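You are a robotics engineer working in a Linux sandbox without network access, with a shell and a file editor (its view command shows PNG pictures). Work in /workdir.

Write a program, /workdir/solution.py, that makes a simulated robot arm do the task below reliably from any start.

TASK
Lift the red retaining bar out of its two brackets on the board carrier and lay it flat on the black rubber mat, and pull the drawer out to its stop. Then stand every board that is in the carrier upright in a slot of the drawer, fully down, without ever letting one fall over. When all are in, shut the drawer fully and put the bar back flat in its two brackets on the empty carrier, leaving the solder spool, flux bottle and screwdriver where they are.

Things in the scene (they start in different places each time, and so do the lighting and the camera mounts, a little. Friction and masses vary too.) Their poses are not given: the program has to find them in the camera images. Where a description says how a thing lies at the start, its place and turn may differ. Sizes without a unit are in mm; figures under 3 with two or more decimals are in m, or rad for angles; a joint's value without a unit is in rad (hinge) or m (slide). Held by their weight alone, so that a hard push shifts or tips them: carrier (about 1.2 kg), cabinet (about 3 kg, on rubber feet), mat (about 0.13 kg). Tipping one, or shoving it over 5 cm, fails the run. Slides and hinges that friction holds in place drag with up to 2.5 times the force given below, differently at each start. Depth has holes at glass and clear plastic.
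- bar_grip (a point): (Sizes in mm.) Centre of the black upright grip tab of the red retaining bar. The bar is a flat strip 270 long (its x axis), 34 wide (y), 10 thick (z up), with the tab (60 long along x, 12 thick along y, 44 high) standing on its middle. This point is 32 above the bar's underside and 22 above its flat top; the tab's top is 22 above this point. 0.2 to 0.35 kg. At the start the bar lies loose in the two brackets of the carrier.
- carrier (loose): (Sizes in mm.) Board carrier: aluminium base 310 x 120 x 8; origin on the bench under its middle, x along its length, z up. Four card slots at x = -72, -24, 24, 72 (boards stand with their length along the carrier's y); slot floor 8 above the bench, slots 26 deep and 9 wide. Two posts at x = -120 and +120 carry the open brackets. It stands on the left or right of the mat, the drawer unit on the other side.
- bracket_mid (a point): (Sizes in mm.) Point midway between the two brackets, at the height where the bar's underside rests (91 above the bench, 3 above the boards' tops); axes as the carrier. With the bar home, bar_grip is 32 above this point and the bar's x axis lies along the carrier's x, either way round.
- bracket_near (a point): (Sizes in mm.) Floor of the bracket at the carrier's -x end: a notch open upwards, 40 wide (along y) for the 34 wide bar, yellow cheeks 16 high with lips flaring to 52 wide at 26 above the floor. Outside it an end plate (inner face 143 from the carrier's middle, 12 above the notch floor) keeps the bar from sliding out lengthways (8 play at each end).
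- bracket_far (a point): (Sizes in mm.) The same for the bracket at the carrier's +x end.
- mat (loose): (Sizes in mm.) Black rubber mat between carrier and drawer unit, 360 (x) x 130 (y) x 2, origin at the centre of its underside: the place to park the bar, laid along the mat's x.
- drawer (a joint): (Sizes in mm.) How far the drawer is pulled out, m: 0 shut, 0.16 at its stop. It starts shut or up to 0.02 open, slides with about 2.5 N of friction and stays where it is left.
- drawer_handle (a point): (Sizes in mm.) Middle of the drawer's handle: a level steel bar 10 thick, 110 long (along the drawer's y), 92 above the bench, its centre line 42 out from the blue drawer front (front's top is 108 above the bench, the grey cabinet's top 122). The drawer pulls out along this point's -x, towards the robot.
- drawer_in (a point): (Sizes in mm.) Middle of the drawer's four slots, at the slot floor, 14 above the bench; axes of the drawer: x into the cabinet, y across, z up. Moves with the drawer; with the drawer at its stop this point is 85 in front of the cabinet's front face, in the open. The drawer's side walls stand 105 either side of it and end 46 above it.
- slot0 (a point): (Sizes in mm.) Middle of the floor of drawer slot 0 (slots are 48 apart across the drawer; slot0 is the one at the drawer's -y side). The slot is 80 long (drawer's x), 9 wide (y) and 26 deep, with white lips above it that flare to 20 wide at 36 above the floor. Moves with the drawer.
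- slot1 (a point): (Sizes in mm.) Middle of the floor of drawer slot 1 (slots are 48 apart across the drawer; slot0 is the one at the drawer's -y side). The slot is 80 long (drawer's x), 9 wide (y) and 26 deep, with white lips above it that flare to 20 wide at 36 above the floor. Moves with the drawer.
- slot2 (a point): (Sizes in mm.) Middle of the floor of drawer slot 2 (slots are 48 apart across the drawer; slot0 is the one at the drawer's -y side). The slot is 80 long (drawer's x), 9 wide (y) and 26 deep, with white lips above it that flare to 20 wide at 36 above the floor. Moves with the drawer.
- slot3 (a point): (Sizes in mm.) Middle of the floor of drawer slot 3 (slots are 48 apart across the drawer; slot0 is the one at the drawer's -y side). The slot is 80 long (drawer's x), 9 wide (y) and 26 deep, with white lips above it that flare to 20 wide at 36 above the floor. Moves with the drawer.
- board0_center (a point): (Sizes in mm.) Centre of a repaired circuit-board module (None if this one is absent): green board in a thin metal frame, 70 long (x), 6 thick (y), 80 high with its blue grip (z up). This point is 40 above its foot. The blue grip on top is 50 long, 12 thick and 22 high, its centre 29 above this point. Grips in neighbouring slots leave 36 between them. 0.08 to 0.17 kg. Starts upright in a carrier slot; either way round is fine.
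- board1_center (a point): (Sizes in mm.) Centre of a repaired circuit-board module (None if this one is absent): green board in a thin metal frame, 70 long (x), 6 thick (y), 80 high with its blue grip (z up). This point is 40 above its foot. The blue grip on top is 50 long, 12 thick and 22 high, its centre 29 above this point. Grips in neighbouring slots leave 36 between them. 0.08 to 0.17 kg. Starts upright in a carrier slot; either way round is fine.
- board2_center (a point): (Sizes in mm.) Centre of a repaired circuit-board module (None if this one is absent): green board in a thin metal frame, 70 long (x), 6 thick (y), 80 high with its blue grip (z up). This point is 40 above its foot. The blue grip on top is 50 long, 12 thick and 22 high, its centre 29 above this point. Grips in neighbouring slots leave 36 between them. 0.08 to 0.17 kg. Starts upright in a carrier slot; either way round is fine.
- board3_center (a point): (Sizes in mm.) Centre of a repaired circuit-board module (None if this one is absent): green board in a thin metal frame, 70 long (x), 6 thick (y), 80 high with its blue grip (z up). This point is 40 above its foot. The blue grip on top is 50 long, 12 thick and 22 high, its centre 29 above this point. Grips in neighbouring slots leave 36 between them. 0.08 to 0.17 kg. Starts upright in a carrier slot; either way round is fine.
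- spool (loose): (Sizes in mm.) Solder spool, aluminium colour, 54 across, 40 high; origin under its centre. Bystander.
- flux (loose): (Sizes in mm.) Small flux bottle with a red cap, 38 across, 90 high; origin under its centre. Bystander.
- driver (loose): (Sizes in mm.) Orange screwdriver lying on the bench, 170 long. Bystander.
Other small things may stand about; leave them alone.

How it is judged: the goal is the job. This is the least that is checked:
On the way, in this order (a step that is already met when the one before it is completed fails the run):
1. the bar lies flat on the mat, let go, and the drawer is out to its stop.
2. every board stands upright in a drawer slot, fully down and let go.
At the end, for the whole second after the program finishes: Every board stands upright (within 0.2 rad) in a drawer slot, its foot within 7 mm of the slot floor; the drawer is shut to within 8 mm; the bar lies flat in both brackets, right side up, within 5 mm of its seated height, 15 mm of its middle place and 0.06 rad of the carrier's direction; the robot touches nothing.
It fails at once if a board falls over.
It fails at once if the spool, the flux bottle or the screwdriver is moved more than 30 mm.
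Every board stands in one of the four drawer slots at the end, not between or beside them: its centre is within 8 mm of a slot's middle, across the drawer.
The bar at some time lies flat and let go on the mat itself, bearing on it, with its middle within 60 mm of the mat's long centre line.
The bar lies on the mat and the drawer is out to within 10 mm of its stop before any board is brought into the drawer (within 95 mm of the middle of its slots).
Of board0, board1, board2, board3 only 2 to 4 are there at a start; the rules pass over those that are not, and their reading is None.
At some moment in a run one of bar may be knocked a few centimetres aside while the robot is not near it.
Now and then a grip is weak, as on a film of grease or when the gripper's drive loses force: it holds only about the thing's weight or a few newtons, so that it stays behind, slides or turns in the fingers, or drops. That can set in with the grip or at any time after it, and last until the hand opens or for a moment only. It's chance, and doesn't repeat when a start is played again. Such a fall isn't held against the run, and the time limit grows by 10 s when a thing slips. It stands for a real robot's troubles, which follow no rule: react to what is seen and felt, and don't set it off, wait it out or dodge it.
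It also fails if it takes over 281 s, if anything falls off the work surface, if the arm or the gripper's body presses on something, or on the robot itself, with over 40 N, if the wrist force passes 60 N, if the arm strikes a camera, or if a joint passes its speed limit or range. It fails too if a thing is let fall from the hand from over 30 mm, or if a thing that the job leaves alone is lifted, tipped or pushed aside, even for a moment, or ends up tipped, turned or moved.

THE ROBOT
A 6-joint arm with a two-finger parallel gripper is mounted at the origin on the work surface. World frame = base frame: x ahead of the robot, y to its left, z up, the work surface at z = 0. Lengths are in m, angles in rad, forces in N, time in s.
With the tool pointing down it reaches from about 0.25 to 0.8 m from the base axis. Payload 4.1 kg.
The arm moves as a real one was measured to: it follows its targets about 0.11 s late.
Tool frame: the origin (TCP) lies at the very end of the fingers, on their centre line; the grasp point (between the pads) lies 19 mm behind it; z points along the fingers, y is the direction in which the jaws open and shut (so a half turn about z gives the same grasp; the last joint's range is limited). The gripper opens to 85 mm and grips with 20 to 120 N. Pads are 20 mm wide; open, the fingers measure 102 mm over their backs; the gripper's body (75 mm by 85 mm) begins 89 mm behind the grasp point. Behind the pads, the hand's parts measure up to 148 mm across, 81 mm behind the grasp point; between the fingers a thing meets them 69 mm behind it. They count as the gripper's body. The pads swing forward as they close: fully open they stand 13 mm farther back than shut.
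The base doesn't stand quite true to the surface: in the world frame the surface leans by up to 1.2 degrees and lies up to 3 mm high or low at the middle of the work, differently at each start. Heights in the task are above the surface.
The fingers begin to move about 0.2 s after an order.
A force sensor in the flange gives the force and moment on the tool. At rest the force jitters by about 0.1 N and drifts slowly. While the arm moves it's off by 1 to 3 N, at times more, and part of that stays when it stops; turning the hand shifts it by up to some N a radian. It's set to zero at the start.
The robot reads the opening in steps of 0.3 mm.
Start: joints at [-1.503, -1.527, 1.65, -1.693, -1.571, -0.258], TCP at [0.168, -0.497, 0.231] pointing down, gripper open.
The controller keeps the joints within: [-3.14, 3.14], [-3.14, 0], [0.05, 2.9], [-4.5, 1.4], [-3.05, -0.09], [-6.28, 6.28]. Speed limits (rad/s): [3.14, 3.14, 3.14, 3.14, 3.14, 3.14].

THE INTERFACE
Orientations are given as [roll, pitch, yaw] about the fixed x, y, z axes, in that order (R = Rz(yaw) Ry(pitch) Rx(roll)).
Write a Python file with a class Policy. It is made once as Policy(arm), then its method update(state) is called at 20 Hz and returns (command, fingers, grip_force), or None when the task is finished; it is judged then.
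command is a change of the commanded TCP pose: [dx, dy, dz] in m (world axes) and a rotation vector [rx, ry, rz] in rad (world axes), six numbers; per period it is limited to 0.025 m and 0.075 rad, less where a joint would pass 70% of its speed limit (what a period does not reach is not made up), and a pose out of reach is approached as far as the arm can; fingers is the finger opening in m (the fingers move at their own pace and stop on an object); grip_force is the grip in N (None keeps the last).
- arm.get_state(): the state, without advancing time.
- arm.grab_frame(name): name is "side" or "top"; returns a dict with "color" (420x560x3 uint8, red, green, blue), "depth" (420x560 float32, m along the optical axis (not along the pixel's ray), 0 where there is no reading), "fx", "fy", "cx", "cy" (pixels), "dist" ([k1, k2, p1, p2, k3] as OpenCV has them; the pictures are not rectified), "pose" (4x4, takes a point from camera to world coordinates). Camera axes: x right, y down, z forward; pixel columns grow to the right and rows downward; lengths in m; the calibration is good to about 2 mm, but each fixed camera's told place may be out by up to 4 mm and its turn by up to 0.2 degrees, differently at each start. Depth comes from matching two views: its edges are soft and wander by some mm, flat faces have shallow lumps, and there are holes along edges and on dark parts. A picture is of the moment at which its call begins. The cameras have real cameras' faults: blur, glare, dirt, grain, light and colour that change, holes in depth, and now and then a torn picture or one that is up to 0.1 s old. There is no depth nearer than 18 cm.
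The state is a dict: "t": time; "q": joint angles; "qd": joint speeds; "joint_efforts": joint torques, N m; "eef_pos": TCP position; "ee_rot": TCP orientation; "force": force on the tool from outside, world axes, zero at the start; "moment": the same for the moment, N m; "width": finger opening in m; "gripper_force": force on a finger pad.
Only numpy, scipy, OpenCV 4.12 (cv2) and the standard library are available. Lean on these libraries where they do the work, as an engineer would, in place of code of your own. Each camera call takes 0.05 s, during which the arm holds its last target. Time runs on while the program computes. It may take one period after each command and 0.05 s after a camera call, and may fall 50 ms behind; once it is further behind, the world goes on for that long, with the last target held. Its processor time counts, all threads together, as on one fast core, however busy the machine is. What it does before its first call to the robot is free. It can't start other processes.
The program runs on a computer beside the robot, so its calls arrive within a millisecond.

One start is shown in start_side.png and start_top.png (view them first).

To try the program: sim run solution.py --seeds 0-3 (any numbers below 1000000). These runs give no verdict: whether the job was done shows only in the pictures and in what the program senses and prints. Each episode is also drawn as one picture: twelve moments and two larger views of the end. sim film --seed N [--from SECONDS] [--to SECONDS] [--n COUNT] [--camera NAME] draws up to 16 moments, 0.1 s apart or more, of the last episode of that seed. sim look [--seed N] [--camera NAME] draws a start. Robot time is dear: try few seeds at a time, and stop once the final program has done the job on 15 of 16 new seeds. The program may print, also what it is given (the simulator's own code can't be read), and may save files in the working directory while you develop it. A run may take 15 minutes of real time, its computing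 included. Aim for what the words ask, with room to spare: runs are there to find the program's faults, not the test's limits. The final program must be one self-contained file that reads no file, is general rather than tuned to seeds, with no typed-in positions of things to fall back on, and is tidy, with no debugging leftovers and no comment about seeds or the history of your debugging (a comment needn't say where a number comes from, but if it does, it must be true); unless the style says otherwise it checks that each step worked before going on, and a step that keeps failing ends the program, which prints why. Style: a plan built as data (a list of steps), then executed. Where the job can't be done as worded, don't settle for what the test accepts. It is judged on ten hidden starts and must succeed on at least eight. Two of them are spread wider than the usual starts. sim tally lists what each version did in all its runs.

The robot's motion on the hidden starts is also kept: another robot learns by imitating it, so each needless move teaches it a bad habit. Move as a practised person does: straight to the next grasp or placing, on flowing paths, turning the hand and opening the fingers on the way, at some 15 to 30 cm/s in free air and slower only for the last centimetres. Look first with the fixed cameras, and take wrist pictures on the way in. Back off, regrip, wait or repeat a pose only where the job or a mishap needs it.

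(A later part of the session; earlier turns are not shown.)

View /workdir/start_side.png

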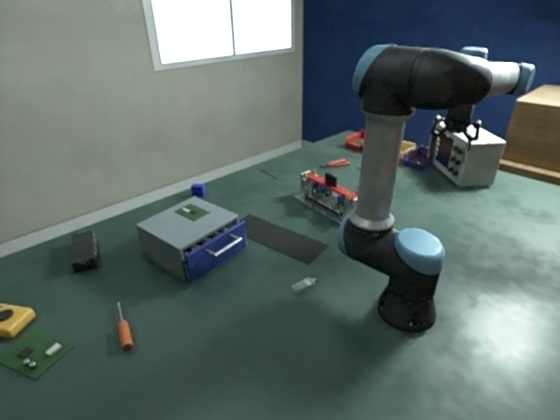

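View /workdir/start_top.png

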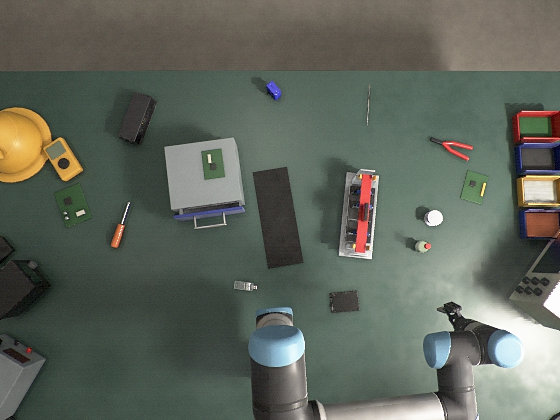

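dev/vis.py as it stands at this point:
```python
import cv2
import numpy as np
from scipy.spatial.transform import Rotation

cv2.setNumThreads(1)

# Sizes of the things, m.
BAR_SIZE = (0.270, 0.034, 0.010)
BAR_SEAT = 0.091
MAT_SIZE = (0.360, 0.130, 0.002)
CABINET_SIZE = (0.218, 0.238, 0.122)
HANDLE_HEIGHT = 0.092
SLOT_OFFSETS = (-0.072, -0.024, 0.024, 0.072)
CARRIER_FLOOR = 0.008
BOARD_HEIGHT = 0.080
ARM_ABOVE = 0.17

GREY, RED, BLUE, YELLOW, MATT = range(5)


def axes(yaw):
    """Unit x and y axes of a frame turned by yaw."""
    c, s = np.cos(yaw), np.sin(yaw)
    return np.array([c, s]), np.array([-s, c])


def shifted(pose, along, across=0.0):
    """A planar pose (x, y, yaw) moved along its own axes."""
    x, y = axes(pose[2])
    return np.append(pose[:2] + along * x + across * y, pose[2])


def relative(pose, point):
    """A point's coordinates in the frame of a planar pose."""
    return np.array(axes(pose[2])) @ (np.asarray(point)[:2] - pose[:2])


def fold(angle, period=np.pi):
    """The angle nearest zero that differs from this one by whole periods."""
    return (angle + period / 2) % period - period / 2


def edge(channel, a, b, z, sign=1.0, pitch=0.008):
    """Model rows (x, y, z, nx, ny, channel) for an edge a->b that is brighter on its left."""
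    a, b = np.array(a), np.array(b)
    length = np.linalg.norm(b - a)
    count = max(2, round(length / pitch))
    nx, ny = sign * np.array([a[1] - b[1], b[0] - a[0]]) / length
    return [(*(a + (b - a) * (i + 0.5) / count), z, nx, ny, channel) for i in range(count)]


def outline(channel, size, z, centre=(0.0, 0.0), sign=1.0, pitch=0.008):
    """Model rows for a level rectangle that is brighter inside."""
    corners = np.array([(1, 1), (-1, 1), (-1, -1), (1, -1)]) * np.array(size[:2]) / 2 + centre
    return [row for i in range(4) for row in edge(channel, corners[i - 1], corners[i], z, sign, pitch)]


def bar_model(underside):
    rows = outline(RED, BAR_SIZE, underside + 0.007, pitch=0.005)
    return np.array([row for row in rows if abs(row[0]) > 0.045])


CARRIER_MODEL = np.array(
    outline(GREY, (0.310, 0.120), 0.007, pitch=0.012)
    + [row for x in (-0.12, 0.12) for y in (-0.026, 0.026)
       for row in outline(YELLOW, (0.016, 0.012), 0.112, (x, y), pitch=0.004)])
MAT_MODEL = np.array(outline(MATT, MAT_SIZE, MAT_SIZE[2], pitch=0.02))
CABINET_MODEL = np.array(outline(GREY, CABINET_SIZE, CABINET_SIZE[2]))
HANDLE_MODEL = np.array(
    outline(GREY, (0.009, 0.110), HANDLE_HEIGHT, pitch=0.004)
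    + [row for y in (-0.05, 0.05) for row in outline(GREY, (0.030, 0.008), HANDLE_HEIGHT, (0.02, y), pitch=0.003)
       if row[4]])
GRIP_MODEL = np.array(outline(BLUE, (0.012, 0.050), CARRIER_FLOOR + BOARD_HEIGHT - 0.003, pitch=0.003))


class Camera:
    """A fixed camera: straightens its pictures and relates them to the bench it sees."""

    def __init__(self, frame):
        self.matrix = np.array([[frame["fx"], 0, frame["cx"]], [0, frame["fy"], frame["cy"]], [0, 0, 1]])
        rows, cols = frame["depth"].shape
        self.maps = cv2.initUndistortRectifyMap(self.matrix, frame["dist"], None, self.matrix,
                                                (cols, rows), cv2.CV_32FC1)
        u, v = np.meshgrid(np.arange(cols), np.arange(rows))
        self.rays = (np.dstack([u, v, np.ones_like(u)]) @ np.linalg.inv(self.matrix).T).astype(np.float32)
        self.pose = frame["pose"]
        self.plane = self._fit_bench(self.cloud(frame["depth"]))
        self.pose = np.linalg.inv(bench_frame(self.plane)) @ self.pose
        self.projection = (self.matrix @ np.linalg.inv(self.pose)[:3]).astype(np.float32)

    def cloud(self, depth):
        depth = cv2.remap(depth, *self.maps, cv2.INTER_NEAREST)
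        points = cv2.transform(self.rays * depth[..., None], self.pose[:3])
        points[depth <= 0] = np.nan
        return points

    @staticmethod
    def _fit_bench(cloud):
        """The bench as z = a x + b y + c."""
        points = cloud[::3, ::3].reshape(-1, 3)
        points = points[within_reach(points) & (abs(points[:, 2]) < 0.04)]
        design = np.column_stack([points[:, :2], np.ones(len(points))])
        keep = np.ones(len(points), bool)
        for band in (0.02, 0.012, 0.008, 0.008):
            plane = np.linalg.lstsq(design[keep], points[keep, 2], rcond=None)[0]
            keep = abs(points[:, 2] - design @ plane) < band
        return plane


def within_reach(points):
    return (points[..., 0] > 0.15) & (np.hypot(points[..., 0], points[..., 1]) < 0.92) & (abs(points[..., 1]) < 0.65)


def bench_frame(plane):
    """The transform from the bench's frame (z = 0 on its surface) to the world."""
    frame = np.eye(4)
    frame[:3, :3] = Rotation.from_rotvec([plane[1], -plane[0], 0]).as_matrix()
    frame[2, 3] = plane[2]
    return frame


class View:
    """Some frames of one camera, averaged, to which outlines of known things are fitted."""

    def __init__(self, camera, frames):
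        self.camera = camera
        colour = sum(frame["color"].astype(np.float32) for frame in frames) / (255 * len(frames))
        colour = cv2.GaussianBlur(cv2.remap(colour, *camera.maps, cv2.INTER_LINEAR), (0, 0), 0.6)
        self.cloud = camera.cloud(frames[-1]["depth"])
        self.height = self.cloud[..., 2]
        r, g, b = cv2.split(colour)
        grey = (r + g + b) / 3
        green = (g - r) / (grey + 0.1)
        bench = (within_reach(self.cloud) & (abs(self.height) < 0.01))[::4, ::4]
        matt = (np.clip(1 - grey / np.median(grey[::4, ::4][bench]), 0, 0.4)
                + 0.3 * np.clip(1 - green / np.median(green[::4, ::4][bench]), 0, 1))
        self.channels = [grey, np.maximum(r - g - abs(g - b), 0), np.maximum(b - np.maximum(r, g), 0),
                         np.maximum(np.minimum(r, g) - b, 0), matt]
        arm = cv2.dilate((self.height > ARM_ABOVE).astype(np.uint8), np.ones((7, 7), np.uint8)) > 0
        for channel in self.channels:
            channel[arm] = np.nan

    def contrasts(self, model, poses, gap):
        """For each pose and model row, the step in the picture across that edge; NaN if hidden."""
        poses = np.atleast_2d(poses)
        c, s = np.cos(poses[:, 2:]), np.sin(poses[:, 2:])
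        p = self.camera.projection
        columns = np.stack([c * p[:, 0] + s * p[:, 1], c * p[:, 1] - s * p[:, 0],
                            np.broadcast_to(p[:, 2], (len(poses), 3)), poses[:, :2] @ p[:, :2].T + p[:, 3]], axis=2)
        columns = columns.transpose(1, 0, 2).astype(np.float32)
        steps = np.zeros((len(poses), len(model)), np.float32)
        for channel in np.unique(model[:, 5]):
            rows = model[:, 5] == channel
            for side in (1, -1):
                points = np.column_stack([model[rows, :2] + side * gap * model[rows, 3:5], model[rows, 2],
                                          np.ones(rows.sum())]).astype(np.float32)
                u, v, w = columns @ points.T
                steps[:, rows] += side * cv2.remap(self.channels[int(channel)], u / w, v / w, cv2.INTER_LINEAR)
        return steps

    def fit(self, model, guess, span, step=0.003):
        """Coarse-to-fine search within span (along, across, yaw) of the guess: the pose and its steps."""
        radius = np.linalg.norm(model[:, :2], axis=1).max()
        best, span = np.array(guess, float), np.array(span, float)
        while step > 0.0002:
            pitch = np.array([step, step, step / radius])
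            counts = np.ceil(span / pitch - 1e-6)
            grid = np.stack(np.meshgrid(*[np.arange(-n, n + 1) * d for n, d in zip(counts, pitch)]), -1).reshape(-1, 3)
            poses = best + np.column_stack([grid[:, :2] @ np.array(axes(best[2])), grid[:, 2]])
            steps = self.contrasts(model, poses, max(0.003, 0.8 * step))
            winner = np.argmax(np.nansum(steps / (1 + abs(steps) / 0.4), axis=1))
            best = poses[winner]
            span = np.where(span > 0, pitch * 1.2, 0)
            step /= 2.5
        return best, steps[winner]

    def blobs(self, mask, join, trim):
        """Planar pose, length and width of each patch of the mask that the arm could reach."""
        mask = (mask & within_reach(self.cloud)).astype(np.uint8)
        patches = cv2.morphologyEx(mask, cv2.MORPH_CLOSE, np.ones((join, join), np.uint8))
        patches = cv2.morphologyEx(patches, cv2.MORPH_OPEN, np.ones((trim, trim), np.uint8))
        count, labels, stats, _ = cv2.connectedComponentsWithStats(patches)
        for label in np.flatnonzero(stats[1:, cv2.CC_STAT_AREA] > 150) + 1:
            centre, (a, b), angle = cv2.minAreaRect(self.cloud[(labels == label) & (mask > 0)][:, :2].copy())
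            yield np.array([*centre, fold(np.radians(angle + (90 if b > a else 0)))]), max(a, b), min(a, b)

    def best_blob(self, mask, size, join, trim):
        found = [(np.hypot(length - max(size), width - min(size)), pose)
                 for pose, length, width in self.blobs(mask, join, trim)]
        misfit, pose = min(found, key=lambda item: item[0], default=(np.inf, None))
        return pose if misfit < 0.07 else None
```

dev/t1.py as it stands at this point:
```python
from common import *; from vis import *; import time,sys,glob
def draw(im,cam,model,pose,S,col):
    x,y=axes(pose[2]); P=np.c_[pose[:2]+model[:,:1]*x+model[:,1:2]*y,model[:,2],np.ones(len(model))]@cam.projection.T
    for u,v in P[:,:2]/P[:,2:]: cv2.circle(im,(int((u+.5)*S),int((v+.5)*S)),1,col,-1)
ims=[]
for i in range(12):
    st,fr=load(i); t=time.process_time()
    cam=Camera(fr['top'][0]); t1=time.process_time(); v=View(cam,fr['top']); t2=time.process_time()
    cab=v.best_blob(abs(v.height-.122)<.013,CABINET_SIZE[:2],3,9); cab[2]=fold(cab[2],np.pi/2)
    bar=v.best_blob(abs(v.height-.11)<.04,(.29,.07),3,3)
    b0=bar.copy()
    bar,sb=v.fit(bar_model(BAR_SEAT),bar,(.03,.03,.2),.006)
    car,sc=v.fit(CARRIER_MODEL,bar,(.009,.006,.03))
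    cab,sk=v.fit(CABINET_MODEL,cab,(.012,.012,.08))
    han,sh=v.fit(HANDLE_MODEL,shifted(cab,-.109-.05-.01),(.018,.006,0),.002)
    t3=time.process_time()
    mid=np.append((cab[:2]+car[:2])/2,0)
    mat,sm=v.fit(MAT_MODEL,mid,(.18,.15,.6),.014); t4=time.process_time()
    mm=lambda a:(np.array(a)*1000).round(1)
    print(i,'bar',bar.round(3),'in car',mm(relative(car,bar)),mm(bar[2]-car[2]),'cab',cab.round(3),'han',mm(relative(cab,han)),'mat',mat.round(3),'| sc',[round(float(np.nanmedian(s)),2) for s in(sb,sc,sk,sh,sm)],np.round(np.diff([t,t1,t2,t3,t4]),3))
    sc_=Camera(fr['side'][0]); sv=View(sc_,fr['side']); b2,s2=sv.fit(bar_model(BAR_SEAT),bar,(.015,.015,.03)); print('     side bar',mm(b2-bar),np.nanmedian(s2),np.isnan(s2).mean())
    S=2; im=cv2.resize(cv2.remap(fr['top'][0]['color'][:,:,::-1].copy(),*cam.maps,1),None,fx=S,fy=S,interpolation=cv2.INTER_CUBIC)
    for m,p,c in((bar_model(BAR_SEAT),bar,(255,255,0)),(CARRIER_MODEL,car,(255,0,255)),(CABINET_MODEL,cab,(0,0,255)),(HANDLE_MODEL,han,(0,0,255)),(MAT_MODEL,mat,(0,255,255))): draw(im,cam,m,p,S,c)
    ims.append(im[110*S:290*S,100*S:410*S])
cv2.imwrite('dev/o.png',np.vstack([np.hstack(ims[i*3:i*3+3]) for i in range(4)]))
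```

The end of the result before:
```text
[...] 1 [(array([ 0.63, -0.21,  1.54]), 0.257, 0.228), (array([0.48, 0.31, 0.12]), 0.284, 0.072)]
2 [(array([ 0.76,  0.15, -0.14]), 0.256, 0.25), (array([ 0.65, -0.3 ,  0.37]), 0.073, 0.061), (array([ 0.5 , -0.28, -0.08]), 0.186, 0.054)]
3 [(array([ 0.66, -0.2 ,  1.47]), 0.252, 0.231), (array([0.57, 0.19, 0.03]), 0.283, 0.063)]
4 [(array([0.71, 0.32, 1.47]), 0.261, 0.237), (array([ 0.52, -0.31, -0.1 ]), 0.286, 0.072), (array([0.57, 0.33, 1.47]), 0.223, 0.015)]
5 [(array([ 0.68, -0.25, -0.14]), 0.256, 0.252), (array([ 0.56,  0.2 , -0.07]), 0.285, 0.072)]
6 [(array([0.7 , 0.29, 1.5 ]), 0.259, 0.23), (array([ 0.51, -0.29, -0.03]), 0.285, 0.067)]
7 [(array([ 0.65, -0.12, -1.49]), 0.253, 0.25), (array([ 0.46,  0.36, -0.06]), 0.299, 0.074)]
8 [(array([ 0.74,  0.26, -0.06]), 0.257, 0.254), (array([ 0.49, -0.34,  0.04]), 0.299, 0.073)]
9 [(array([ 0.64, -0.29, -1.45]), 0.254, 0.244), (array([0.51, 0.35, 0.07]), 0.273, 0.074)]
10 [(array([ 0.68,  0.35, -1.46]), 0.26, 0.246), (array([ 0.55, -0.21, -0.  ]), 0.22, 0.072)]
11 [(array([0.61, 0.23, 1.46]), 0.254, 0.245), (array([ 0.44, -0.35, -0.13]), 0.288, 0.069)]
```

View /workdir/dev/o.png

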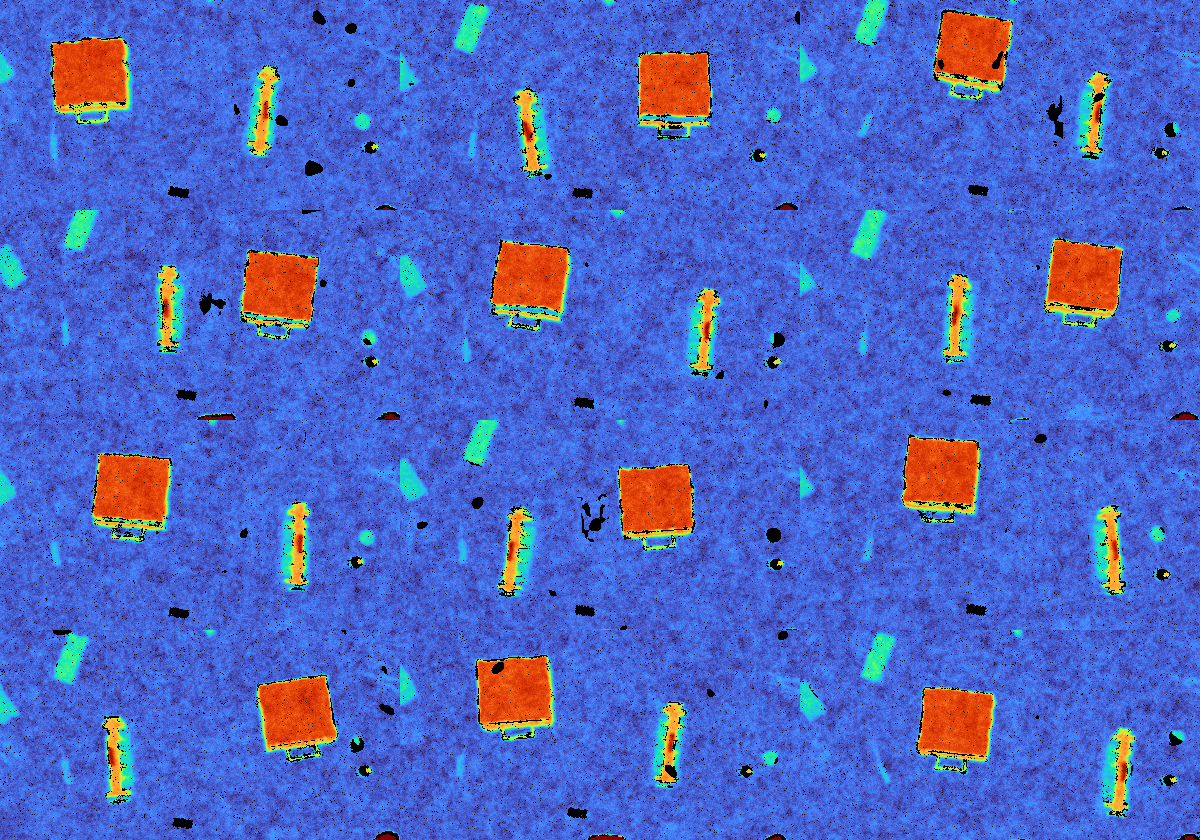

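```bash
cd /workdir; python3 - <<'E'
s=open('dev/vis.py').read()
s=s.replace('''        self.cloud = camera.cloud(frames[-1]["depth"])
''','''        depths = [frame["depth"] for frame in frames]
        self.cloud = camera.cloud(sum(depths) / np.maximum(sum((d > 0).astype(np.float32) for d in depths), 1))
''').replace('< 0.92)','< 1.05)').replace('(abs(points[..., 1]) < 0.65)','(abs(points[..., 1]) < 0.7)')
open('dev/vis.py','w').write(s)
s=open('dev/t1.py').read()
s=s.replace('''    bar=v.best_blob(abs(v.height-.11)<.04,(.29,.07),3,3)
    b0=bar.copy()
    bar,sb=v.fit(bar_model(BAR_SEAT),bar,(.03,.03,.2),.006)
''','''    bar,sb=max((v.fit(bar_model(BAR_SEAT),p,(.07,.03,.25),.008) for p,a,b in v.blobs(abs(v.height-.11)<.04,11,3) if b<.15),key=lambda r:np.nansum(r[1]))
''')
open('dev/t1.py','w').write(s)
E
export OMP_NUM_THREADS=1 OPENBLAS_NUM_THREADS=1; python3 dev/t1.py
```

View /workdir/dev/o.png

```text
0 bar [ 0.54  -0.172 -0.144] in car [-4.8  0.5] 4.4 cab [0.678 0.421 0.064] han [-168.2    0.3] mat [0.689 0.004 0.223] | sc [0.33, 0.22, 0.2, 0.26, 0.4] [0.092 0.03  0.047 0.086]
     side bar [ 2.3 -5.2 -1.8] 0.079674706 0.0
1 bar [0.474 0.305 0.134] in car [3. 0.] 0.0 cab [ 0.626 -0.197 -0.029] han [-178.7   -0.8] mat [0.616 0.111 0.253] | sc [0.33, 0.19, 0.25, 0.27, 0.36] [0.046 0.07  0.049 0.072]
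     side bar [ 2.4 -8.8  3.5] 0.10465038 0.0
2 bar [ 0.537 -0.286 -0.118] in car [ 1.8 -0.5] 4.4 cab [ 0.766  0.144 -0.138] han [-169.5    3.5] mat [ 0.523 -0.115  0.032] | sc [0.31, 0.18, 0.21, 0.26, 0.49] [0.014 0.016 0.034 0.05 ]
     side bar [ -2.8   9.9 -16.8] 0.07241593 0.06976744186046512
3 bar [0.564 0.192 0.021] in car [1.2 1.2] -4.4 cab [ 0.649 -0.198 -0.1  ] han [-173.8   -0.8] mat [0.476 0.051 0.025] | sc [0.3, 0.25, 0.27, 0.2, 0.46] [0.015 0.018 0.032 0.051]
     side bar [ 0.7  0.5 -7.1] 0.09176925 0.0
4 bar [ 0.514 -0.3   -0.125] in car [3.7 0.5] 7.3 cab [ 0.7    0.315 -0.103] han [-179.3   -0.3] mat [ 0.673 -0.002 -0.04 ] | sc [0.29, 0.21, 0.23, 0.2, 0.5] [0.013 0.016 0.033 0.041]
     side bar [  2.6   6.5 -18.6] 0.06262362 0.13953488372093023
5 bar [ 0.551  0.201 -0.067] in car [5.3 1.3] 0.0 cab [ 0.686 -0.244 -0.14 ] han [-167.    -0.8] mat [0.62  0.051 0.03 ] | sc [0.33, 0.21, 0.35, 0.19, 0.34] [0.048 0.018 0.04  0.049]
     side bar [-7.6  2.1 -8. ] 0.104906395 0.0
6 bar [ 0.502 -0.293 -0.036] in car [ 4.8 -0. ] -2.9 cab [ 0.69   0.282 -0.052] han [-172.2   -0. ] mat [ 0.624 -0.126 -0.026] | sc [0.34, 0.19, 0.22, 0.36, 0.5] [0.027 0.018 0.033 0.08 ]
     side bar [ -6.1  13.3 -67.2] 0.018364698 0.19767441860465115
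7 bar [ 0.456  0.366 -0.076] in car [0.  0.5] 4.4 cab [ 0.651 -0.117  0.098] han [-165.    -1.2] mat [0.503 0.099 0.147] | sc [0.32, 0.21, 0.29, 0.21, 0.47] [0.019 0.022 0.032 0.033]
     side bar [3.5 6.2 3.5] 0.17657554 0.0
8 bar [ 0.482 -0.346  0.081] in car [-2.3  0.7] -2.9 cab [ 0.738  0.249 -0.045] han [-168.2    0.8] mat [ 0.611 -0.055 -0.277] | sc [0.32, 0.18, 0.16, 0.29, 0.53] [0.015 0.016 0.033 0.024]
     side bar [ -6.8   8.9 -81.3] 0.038801804 0.46511627906976744
9 bar [0.501 0.35  0.081] in car [4.2 1.2] -4.4 cab [ 0.645 -0.286  0.119] han [-162.5   -2.3] mat [ 0.444 -0.075 -0.002] | sc [0.27, 0.26, 0.35, 0.21, 0.38] [0.03  0.018 0.035 0.028]
     side bar [-8.9  4.8  3.5] 0.12662622 0.0
10 bar [ 0.516 -0.2   -0.111] in car [3.5 0.5] 0.0 cab [0.688 0.347 0.099] han [-164.7   -0.3] mat [0.655 0.104 0.079] | sc [0.32, 0.22, 0.22, 0.25, 0.5] [0.024 0.018 0.031 0.058]
     side bar [-2.   9.  -8.8] 0.041213933 0.0
11 bar [ 0.43 -0.35 -0.14] in car [-1.8 -0.7] 0.0 cab [ 0.608  0.224 -0.107] han [-164.5   -0.3] mat [ 0.641 -0.014 -0.293] | sc [0.16, 0.14, 0.18, 0.24, 0.33] [0.024 0.027 0.053 0.073]
     side bar [  2.4   8.5 -42.4] 0.06816527 0.5
```

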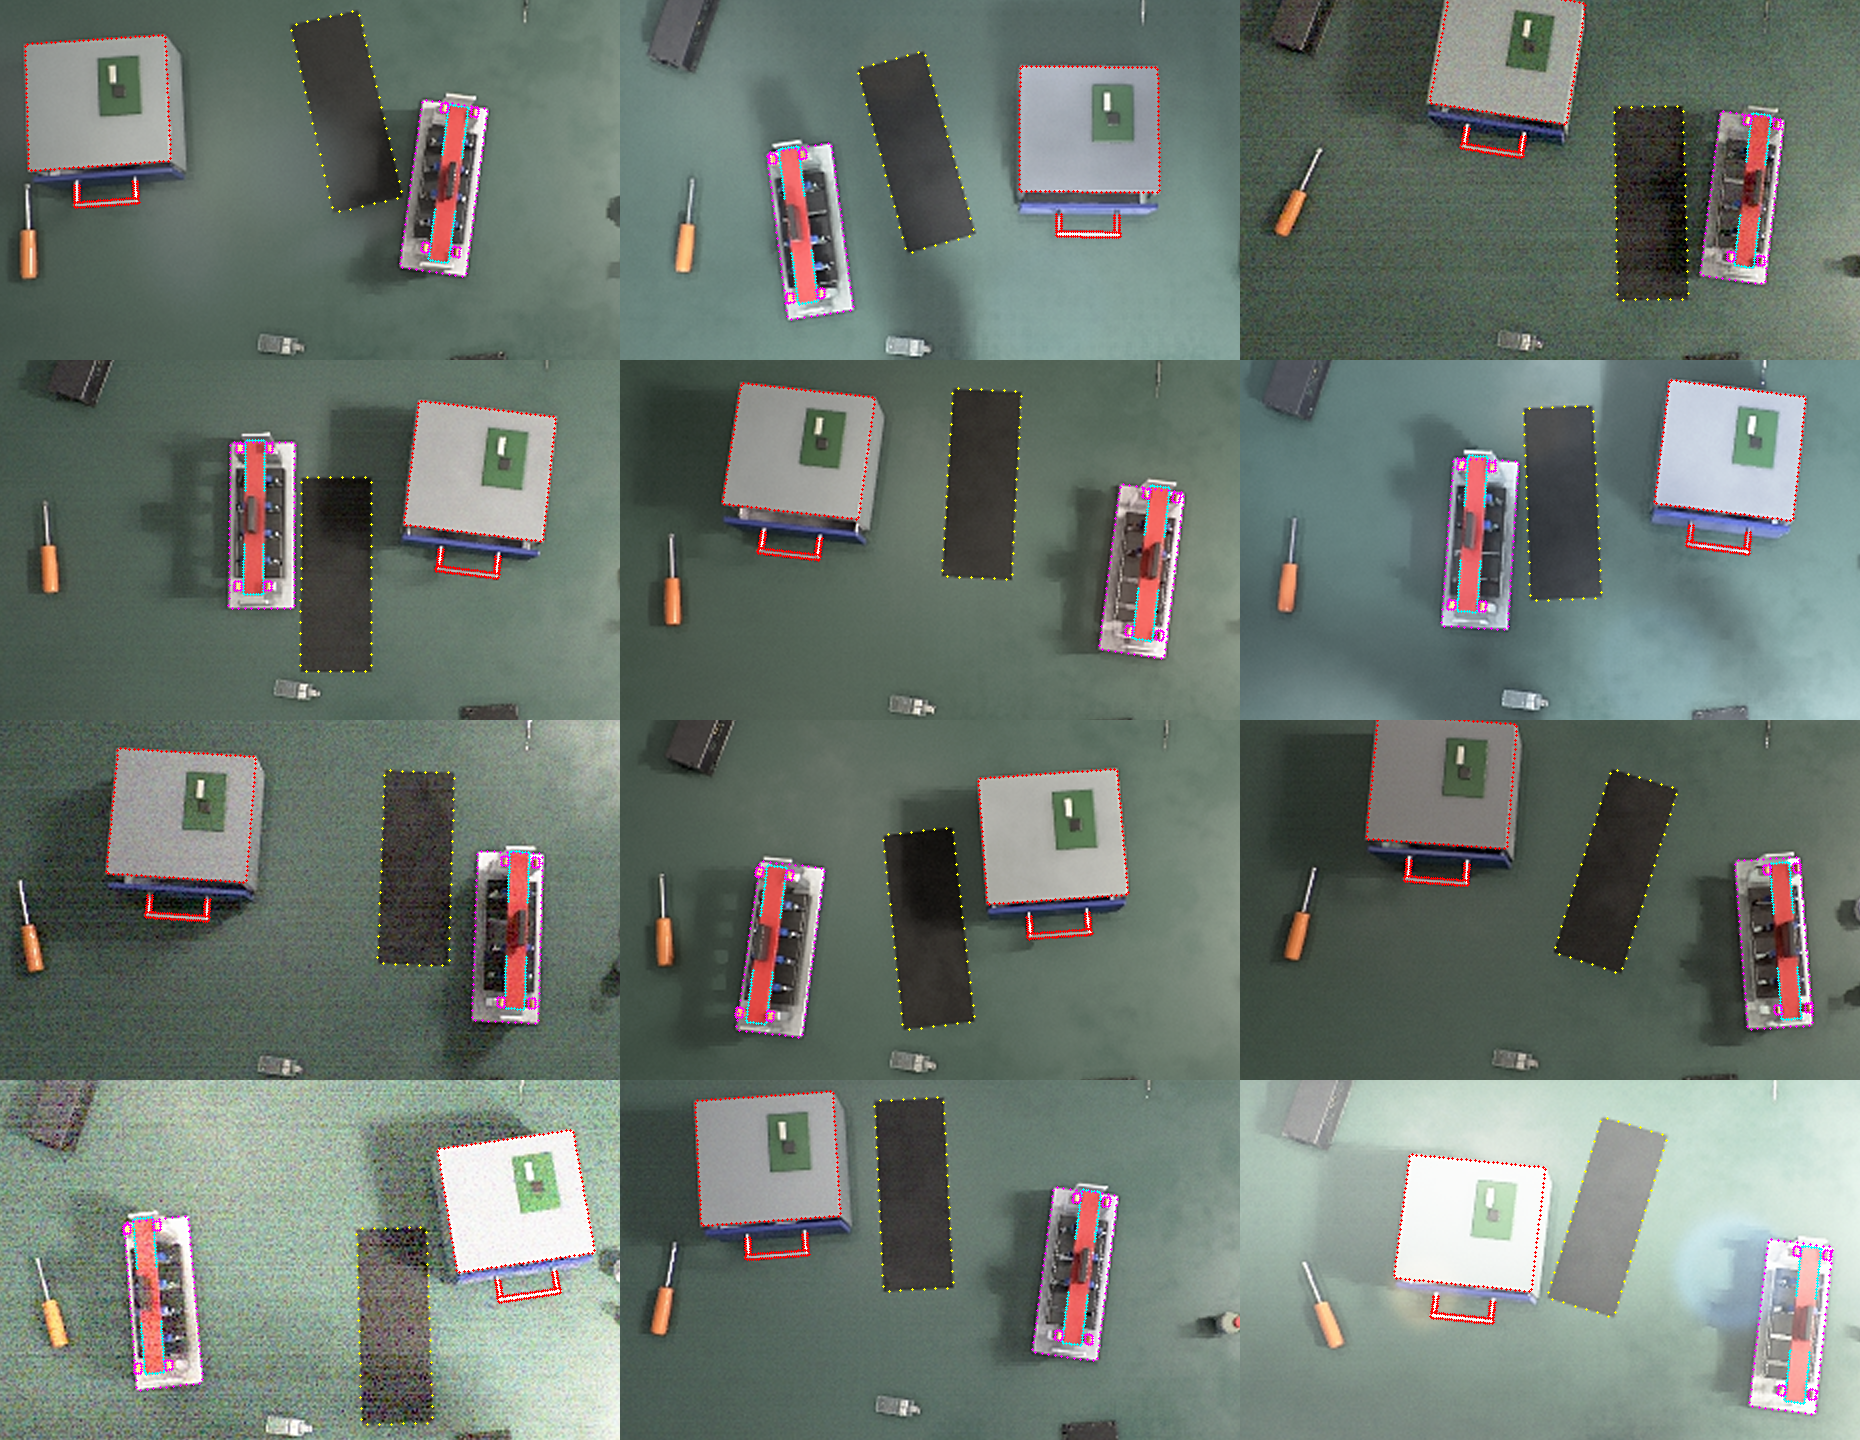

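```bash
cd /workdir; cat > dev/ctl.py <<'E'


PERIOD = 0.05
FREE_SPEED, NEAR_SPEED, TOUCH_SPEED = 0.28, 0.09, 0.022
ACCELERATION = 0.8
TURN_SPEED = 1.15


def timed(points, limits):
    """Poses (x, y, z, yaw) one period apart along a dense path, keeping to the speed limit at each point."""
    legs = np.diff(points, axis=0)
    lengths = np.linalg.norm(legs * [1, 1, 1, FREE_SPEED / TURN_SPEED / 3], axis=1)
    keep = np.append(True, lengths > 1e-7)
    points, limits, legs, lengths = points[keep], limits[keep], legs[keep[1:]], lengths[keep[1:]]
    if len(points) < 3:
        return points[-1:]
    heading = legs / lengths[:, None]
    bend = np.linalg.norm(np.diff(heading[:, :3], axis=0), axis=1) / ((lengths[1:] + lengths[:-1]) / 2)
    speed = np.zeros(len(points))
    speed[1:-1] = np.minimum.reduce([limits[1:-1], np.sqrt(1.5 * ACCELERATION / (bend + 1e-6)),
                                     TURN_SPEED / (abs(heading[1:, 3]) + 1e-6)])
    for i in range(1, len(speed)):
        speed[i] = min(speed[i], math.sqrt(speed[i - 1] ** 2 + 2 * ACCELERATION * lengths[i - 1]))
    for i in range(len(speed) - 2, -1, -1):
        speed[i] = min(speed[i], math.sqrt(speed[i + 1] ** 2 + 2 * ACCELERATION * lengths[i]))
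    times = np.append(0, np.cumsum(2 * lengths / (speed[1:] + speed[:-1])))
    ticks = np.linspace(0, times[-1], math.ceil(times[-1] / PERIOD) + 1)[1:]
    return np.column_stack([np.interp(ticks, times, column) for column in points.T])


class Path:
    """A path of the hand, put together from lines and rounded corners."""

    def __init__(self, start):
        self.points, self.limits = [np.array([start], float)], [np.zeros(1)]

    @property
    def end(self):
        return self.points[-1][-1]

    def curve(self, corner, goal, speed):
        start = self.end
        count = 2 + int((np.linalg.norm(corner - start) + np.linalg.norm(goal - corner)) / 0.003)
        t = np.linspace(0, 1, count + 1)[1:, None]
        self.points.append((1 - t) ** 2 * start + 2 * t * (1 - t) * corner + t ** 2 * goal)
        self.limits.append(np.full(count, speed))
        return self

    def line(self, goal, speed):
        return self.curve((self.end + goal) / 2, goal, speed)

    def vertical(self, z, speed):
        return self.line(at_height(self.end, z), speed)

    def arch(self, goal, top):
        """Up to the height top, across and down to the goal, turning the hand on the way."""
        start, first = self.end, len(self.points)
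        top = max(top, start[2], goal[2])
        across = np.append(goal[:2] - start[:2], (0, 0))
        rounding = across * min(0.5, 0.09 / max(np.linalg.norm(across), 1e-6))
        level = np.append(goal[:3], start[3])
        self.curve(at_height(start, top), at_height(start, top) + rounding, FREE_SPEED)
        self.line(at_height(level, top) - rounding, FREE_SPEED)
        self.curve(at_height(level, top), level, FREE_SPEED)
        points = np.vstack(self.points[first:])
        way = np.cumsum(np.linalg.norm(np.diff(points[:, :3], axis=0, prepend=start[None, :3]), axis=1)) + 1e-9
        share = np.interp(way / way[-1], np.linspace(0, 1, 101), TURN_PROFILE)
        points[:, 3] += (goal[3] - start[3]) * share
        self.points[first:], self.limits[first:] = [points], [np.concatenate(self.limits[first:])]
        return self

    def poses(self):
        return timed(np.vstack(self.points), np.concatenate(self.limits))


TURN_PROFILE = np.cumsum(np.minimum(np.minimum(np.arange(101), np.arange(101)[::-1]), 20.0))
TURN_PROFILE /= TURN_PROFILE[-1]


def at_height(pose, z):
    return np.array([pose[0], pose[1], z, pose[-1]])


class Hand:
    """The gripper, commanded and sensed in the bench's frame; its moves are generators of commands."""

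    def __init__(self, state, bench):
        self.rotation, self.origin = Rotation.from_matrix(bench[:3, :3]), bench[:3, 3].copy()
        self.opening, self.grip = state["width"], 30.0
        self.forces = deque(maxlen=8)
        self.sense(state)
        self.attitude = Rotation.from_euler("xyz", state["ee_rot"])
        self.target = np.append(self.position, state["ee_rot"][2])
        self.lean = (self.attitude * self._attitude(self.target[3]).inv()).as_rotvec()
        self.doubt = np.eye(2) * 0.004 ** 2

    def _attitude(self, yaw):
        return self.rotation * Rotation.from_euler("xz", [np.pi, yaw])

    def sense(self, state):
        self.state = state
        self.position = self.rotation.apply(state["eef_pos"] - self.origin, inverse=True)
        self.force = self.rotation.apply(state["force"], inverse=True)
        self.forces.append(self.force)
        self.width = state["width"]

    def command(self, pose=None):
        pose = self.target if pose is None else pose
        self.lean = self.lean * 0.85
        attitude = Rotation.from_rotvec(self.lean) * self._attitude(pose[3])
        change = np.append(self.rotation.apply(pose[:3] - self.target[:3]), (attitude * self.attitude.inv()).as_rotvec())
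        self.target, self.attitude = np.array(pose), attitude
        return change, self.opening, self.grip

    def hold(self, seconds):
        for _ in range(round(seconds / PERIOD)):
            yield self.command()

    def calibrate(self, direction, error, spread):
        """Weigh in that, along direction, the camera places a thing further by error than the hand felt it."""
        gain = self.doubt @ direction / (direction @ self.doubt @ direction + spread ** 2)
        self.doubt -= np.outer(gain, direction @ self.doubt)
        shift = np.append(gain * error, 0)
        self.origin -= self.rotation.apply(shift)
        self.target[:3] += shift
        self.position += shift

    def aim(self, pose, z, quarter=False, near=None):
        yaw = pose[2] + (np.pi / 2 if quarter else 0)
        base = math.atan2(pose[1], pose[0]) - math.atan2(self.target[1], self.target[0])
        near = self.target[3] + 0.3 * base
        return np.array([pose[0], pose[1], z, near + fold(yaw - near)])

    def follow(self, path, stop=None, soft=None, below=np.inf):
        """stop: (direction, force); soft: direction of giving way."""
        give = np.zeros(4)
        zero = None
        for pose in path.poses():
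            if zero is None and self.position[2] < below:
                zero = np.median(list(self.forces)[-3:], axis=0)
            if zero is not None:
                load = self.force - zero
                if stop is not None and load @ stop[0] > stop[1]:
                    yield self.command(np.append(self.position, self.target[3]))
                    return True
                if soft is not None:
                    give[:2] += soft * self.yielding(load[:2] @ soft, 2.5)
            yield self.command(pose + give)
        return False

    @staticmethod
    def yielding(load, slack):
        return np.clip(0.00008 * (load - np.clip(load, -slack, slack)), -0.001, 0.001)

    def close(self):
        yield from self.hold(0.15)
        self.opening = 0.0
        yield from self.hold(0.15)
        zero = self.force
        jaws = axes(self.target[3])[1]
        for _ in range(20):
            yield self.command(self.target + np.append(jaws * self.yielding((self.force - zero)[:2] @ jaws, 1.0), (0, 0)))


UP = np.array([0, 0, 1.0])


class Policy:
    def __init__(self, arm):
        self.arm = arm
        self.hand = None
        self.run = self.execute()

    def update(self, state):
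        if self.hand:
            self.hand.sense(state)
        return next(self.run, None)

    def look(self, n=3):
        return View(self.camera, [self.arm.grab_frame("top") for _ in range(n)])

    def mark(self, s):
        print('%.2f' % self.hand.state['t'], s)

    def execute(self):
        mm=lambda a:(np.array(a)*1000).round(1)
        frames = [self.arm.grab_frame("top") for _ in range(4)]
        self.camera = cam = Camera(frames[0])
        v = View(cam, frames)
        cab=v.best_blob(abs(v.height-.122)<.013,CABINET_SIZE[:2],3,9); cab[2]=fold(cab[2],np.pi/2)
        bar,sb=max((v.fit(bar_model(BAR_SEAT),p,(.07,.03,.25),.008) for p,a,b in v.blobs(abs(v.height-.11)<.04,11,3) if b<.15),key=lambda r:np.nansum(r[1]))
        car,sc=v.fit(CARRIER_MODEL,bar,(.009,.006,.03))
        cab,sk=v.fit(CABINET_MODEL,cab,(.012,.012,.08))
        han,sh=v.fit(HANDLE_MODEL,shifted(cab,-.17),(.018,.006,0),.002)
        mat,sm=v.fit(MAT_MODEL,np.append((cab[:2]+car[:2])/2,0),(.18,.15,.6),.014)
        plane = cam.plane.copy()
        self.hand = h = Hand(self.arm.get_state(), bench_frame(plane))
        h.opening = 0.04
        self.mark('to bar')
        g = h.aim(bar, BAR_SEAT + .022)
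        yield from h.follow(Path(h.target).arch(at_height(g, .16), .2).vertical(g[2], NEAR_SPEED))
        self.mark('close')
        yield from h.close()
        self.mark('carry %s' % mm(h.target - g))
        g = h.aim(mat, .024)
        r = yield from h.follow(Path(h.target).vertical(.14, .15).arch(at_height(g, .11), .175).vertical(.034, .2).vertical(.018, TOUCH_SPEED), (UP, 5), below=.033)
        self.mark('laid %s %s' % (r, mm(h.position)))
        yield from h.hold(.3)
        laid = np.append(h.position[:2], h.target[3])
        h.opening = 0.036
        yield from h.hold(.6)
        g = h.aim(han, HANDLE_HEIGHT - .015, True)
        yield from h.follow(Path(h.target).vertical(.11, .2).arch(at_height(g, .125), .16).vertical(g[2], NEAR_SPEED))
        self.mark('close handle')
        yield from h.close()
        v = self.look()
        seen, s = v.fit(bar_model(.002), laid, (.012, .012, .03))
        self.mark('bar seen %s %.2f %.2f; handle gave %s' % (mm(relative(laid, seen)), np.nanmedian(s), np.isnan(s).mean(), mm(h.target - g)))
        n = axes(laid[2])[1]
        h.calibrate(n, (seen - laid)[:2] @ n, .001)
        boards = []
        car2, s = v.fit(CARRIER_MODEL, car, (.009, .009, .03))
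        print('carrier moved', mm(car2 - car))
        for x in SLOT_OFFSETS:
            b, s = v.fit(GRIP_MODEL, shifted(car2, x), (.004, .006, 0), .002)
            print(mm(relative(car2, b)), np.nanmean(s), np.isnan(s).mean())
            if np.nanmean(s) > .05:
                boards.append(b)
        dx, dy = axes(cab[2])
        out = lambda d: np.append(h.target[:2] - dx * (relative(cab, h.target)[0] + .162 + d), h.target[2:])
        r = yield from h.follow(Path(h.target).line(out(.145), .15).line(out(.175), TOUCH_SPEED), (np.append(dx, 0), 14), soft=dy)
        yield from h.hold(.3)
        self.mark('pulled %s %s' % (r, mm(relative(cab, h.position))))
        felt = h.position[:2].copy()
        h.calibrate(dx, -.322 - relative(cab, felt)[0], .001)
        h.opening = 0.034
        yield from h.hold(.6)
        ly = relative(cab, han)[1] / 2
        for i, b in enumerate(boards):
            g = h.aim(b, CARRIER_FLOOR + .052, True)
            yield from h.follow(Path(h.target).vertical(.11, .2).arch(at_height(g, .105), .15).vertical(g[2], NEAR_SPEED))
            self.mark('close board')
            yield from h.close()
            self.mark('carry %s' % mm(h.target - g))
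            v = self.look()
            s, _ = v.fit(HANDLE_MODEL, shifted(cab, -.322), (.012, .009, 0), .002)
            print('handle seen', mm(relative(cab, s)))
            g = h.aim(shifted(cab, -.109 - .085, ly + SLOT_OFFSETS[i]), .066)
            r = yield from h.follow(Path(h.target).vertical(.10, .1).vertical(.147, .2).arch(at_height(g, .152), .197).vertical(.11, .2).vertical(.074, .05).vertical(.06, TOUCH_SPEED), (UP, 6), dy, .112)
            yield from h.hold(.3)
            self.mark('placed %s %s' % (r, mm(h.position - g[:3])))
            h.opening = 0.032
            yield from h.hold(.6)
            self.look()
        g = h.aim(shifted(cab, -.322 - .015 - .012), HANDLE_HEIGHT - .012)
        self.mark('shut')
        yield from h.follow(Path(h.target).vertical(.11, .2).arch(at_height(g, .11), .14).vertical(g[2], NEAR_SPEED))
        r = yield from h.follow(Path(h.target).line(at_height(np.append(shifted(cab, -.19)[:2], g[3]), g[2]), .15).line(at_height(np.append(shifted(cab, -.17)[:2], g[3]), g[2]), TOUCH_SPEED), (np.append(-dx, 0), 14))
        yield from h.hold(.3)
        self.mark('pushed %s %s' % (r, mm(relative(cab, h.position))))
        v = self.look()
        bar2, s = v.fit(bar_model(.002), seen, (.06, .06, .4), .008)
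        self.mark('bar seen %s %.2f %.2f' % (mm(bar2 - seen), np.nanmedian(s), np.isnan(s).mean()))
        car2, s = v.fit(CARRIER_MODEL, car, (.009, .009, .03))
        print('carrier moved', mm(car2 - car))
        g = h.aim(bar2, .024)
        h.opening = .04
        yield from h.follow(Path(h.target).line(h.target + np.append(-dx * .008, (.02, 0)), .1).vertical(.125, .2).arch(at_height(g, .11), .155).vertical(.07, .2).vertical(g[2], NEAR_SPEED))
        yield from h.close()
        self.look()
        g = h.aim(car2, BAR_SEAT + .022)
        r = yield from h.follow(Path(h.target).vertical(.125, .2).arch(at_height(g, .15), .18).vertical(g[2] + .008, .06).vertical(g[2] - .006, TOUCH_SPEED), (UP, 5), axes(car2[2])[1], .145)
        yield from h.hold(.3)
        self.mark('seated %s %s' % (r, mm(h.position - g[:3])))
        h.opening = .04
        yield from h.hold(.6)
        yield from h.follow(Path(h.target).vertical(.2, .2))
        self.look()
E
cat > dev/logger.py <<'E'


import os as _os, pickle as _pickle, time as _time
_Inner = Policy
class _Arm:
    def __init__(s, arm, frames): s.arm, s.frames = arm, frames
    def get_state(s): return s.arm.get_state()
    def grab_frame(s, n):
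        t = s.arm.get_state()['t']; f = s.arm.grab_frame(n); s.frames.append((t, n, f)); return f
class Policy(_Inner):
    def __init__(s, arm):
        s._log, s._frames = [], []
        s._name = '/workdir/logs/%d' % _time.time_ns()
        super().__init__(_Arm(arm, s._frames))
        s._f = open(s._name + '.pkl', 'wb'); print('log', s._name)
    def update(s, st):
        r = super().update(st)
        h = s.hand
        _pickle.dump((st, h and h.position.copy(), h and h.target.copy(), r, list(s._frames)), s._f); s._f.flush(); s._frames.clear()
        return r
E
mkdir -p logs; (echo "import math; from collections import deque"; cat dev/vis.py dev/ctl.py dev/logger.py) > dev/try.py; time sim run dev/try.py --seeds 1; ls pics logs
```

```text
seed 1: stopped at 19.15 s: the force at the wrist passed 60 N (19.15 s, 0.11 s of it while the program computed)
  peaks (forces smoothed over 0.04 s; joint_speed as a share of its limit): {'wrist_N': 61.45, 'joint_speed': 0.52}
  printed:
    log /workdir/logs/1799215928449619989
    0.31 to bar
    4.36 close
    5.66 carry [ 0.1 -0.4  0.  -0. ]
    8.06 laid True [615.7 110.6  24.8]
    11.66 close handle
    12.96 bar seen [0.7 8.3] 0.30 0.00; handle gave [ 0.1 -0.   0.   0. ]
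    carrier moved [-0.4  3.   4.4]
    [-71.5  -1.5] 0.20105617 0.0
    [-24.   -0.3] 0.18602698 0.0
    [30.7  9.4] 0.003955231 0.0
    [71.7 -0.9] 0.19344468 0.0
    15.81 pulled False [-336.1    5.4]
seed 1 drawn, picture: /workdir/pics/film_13_1.png
1 run
logs:
1799215928449619989.pkl

pics:
film_13_1.png

real	0m37.431s
user	0m0.046s
sys	0m0.018s
```

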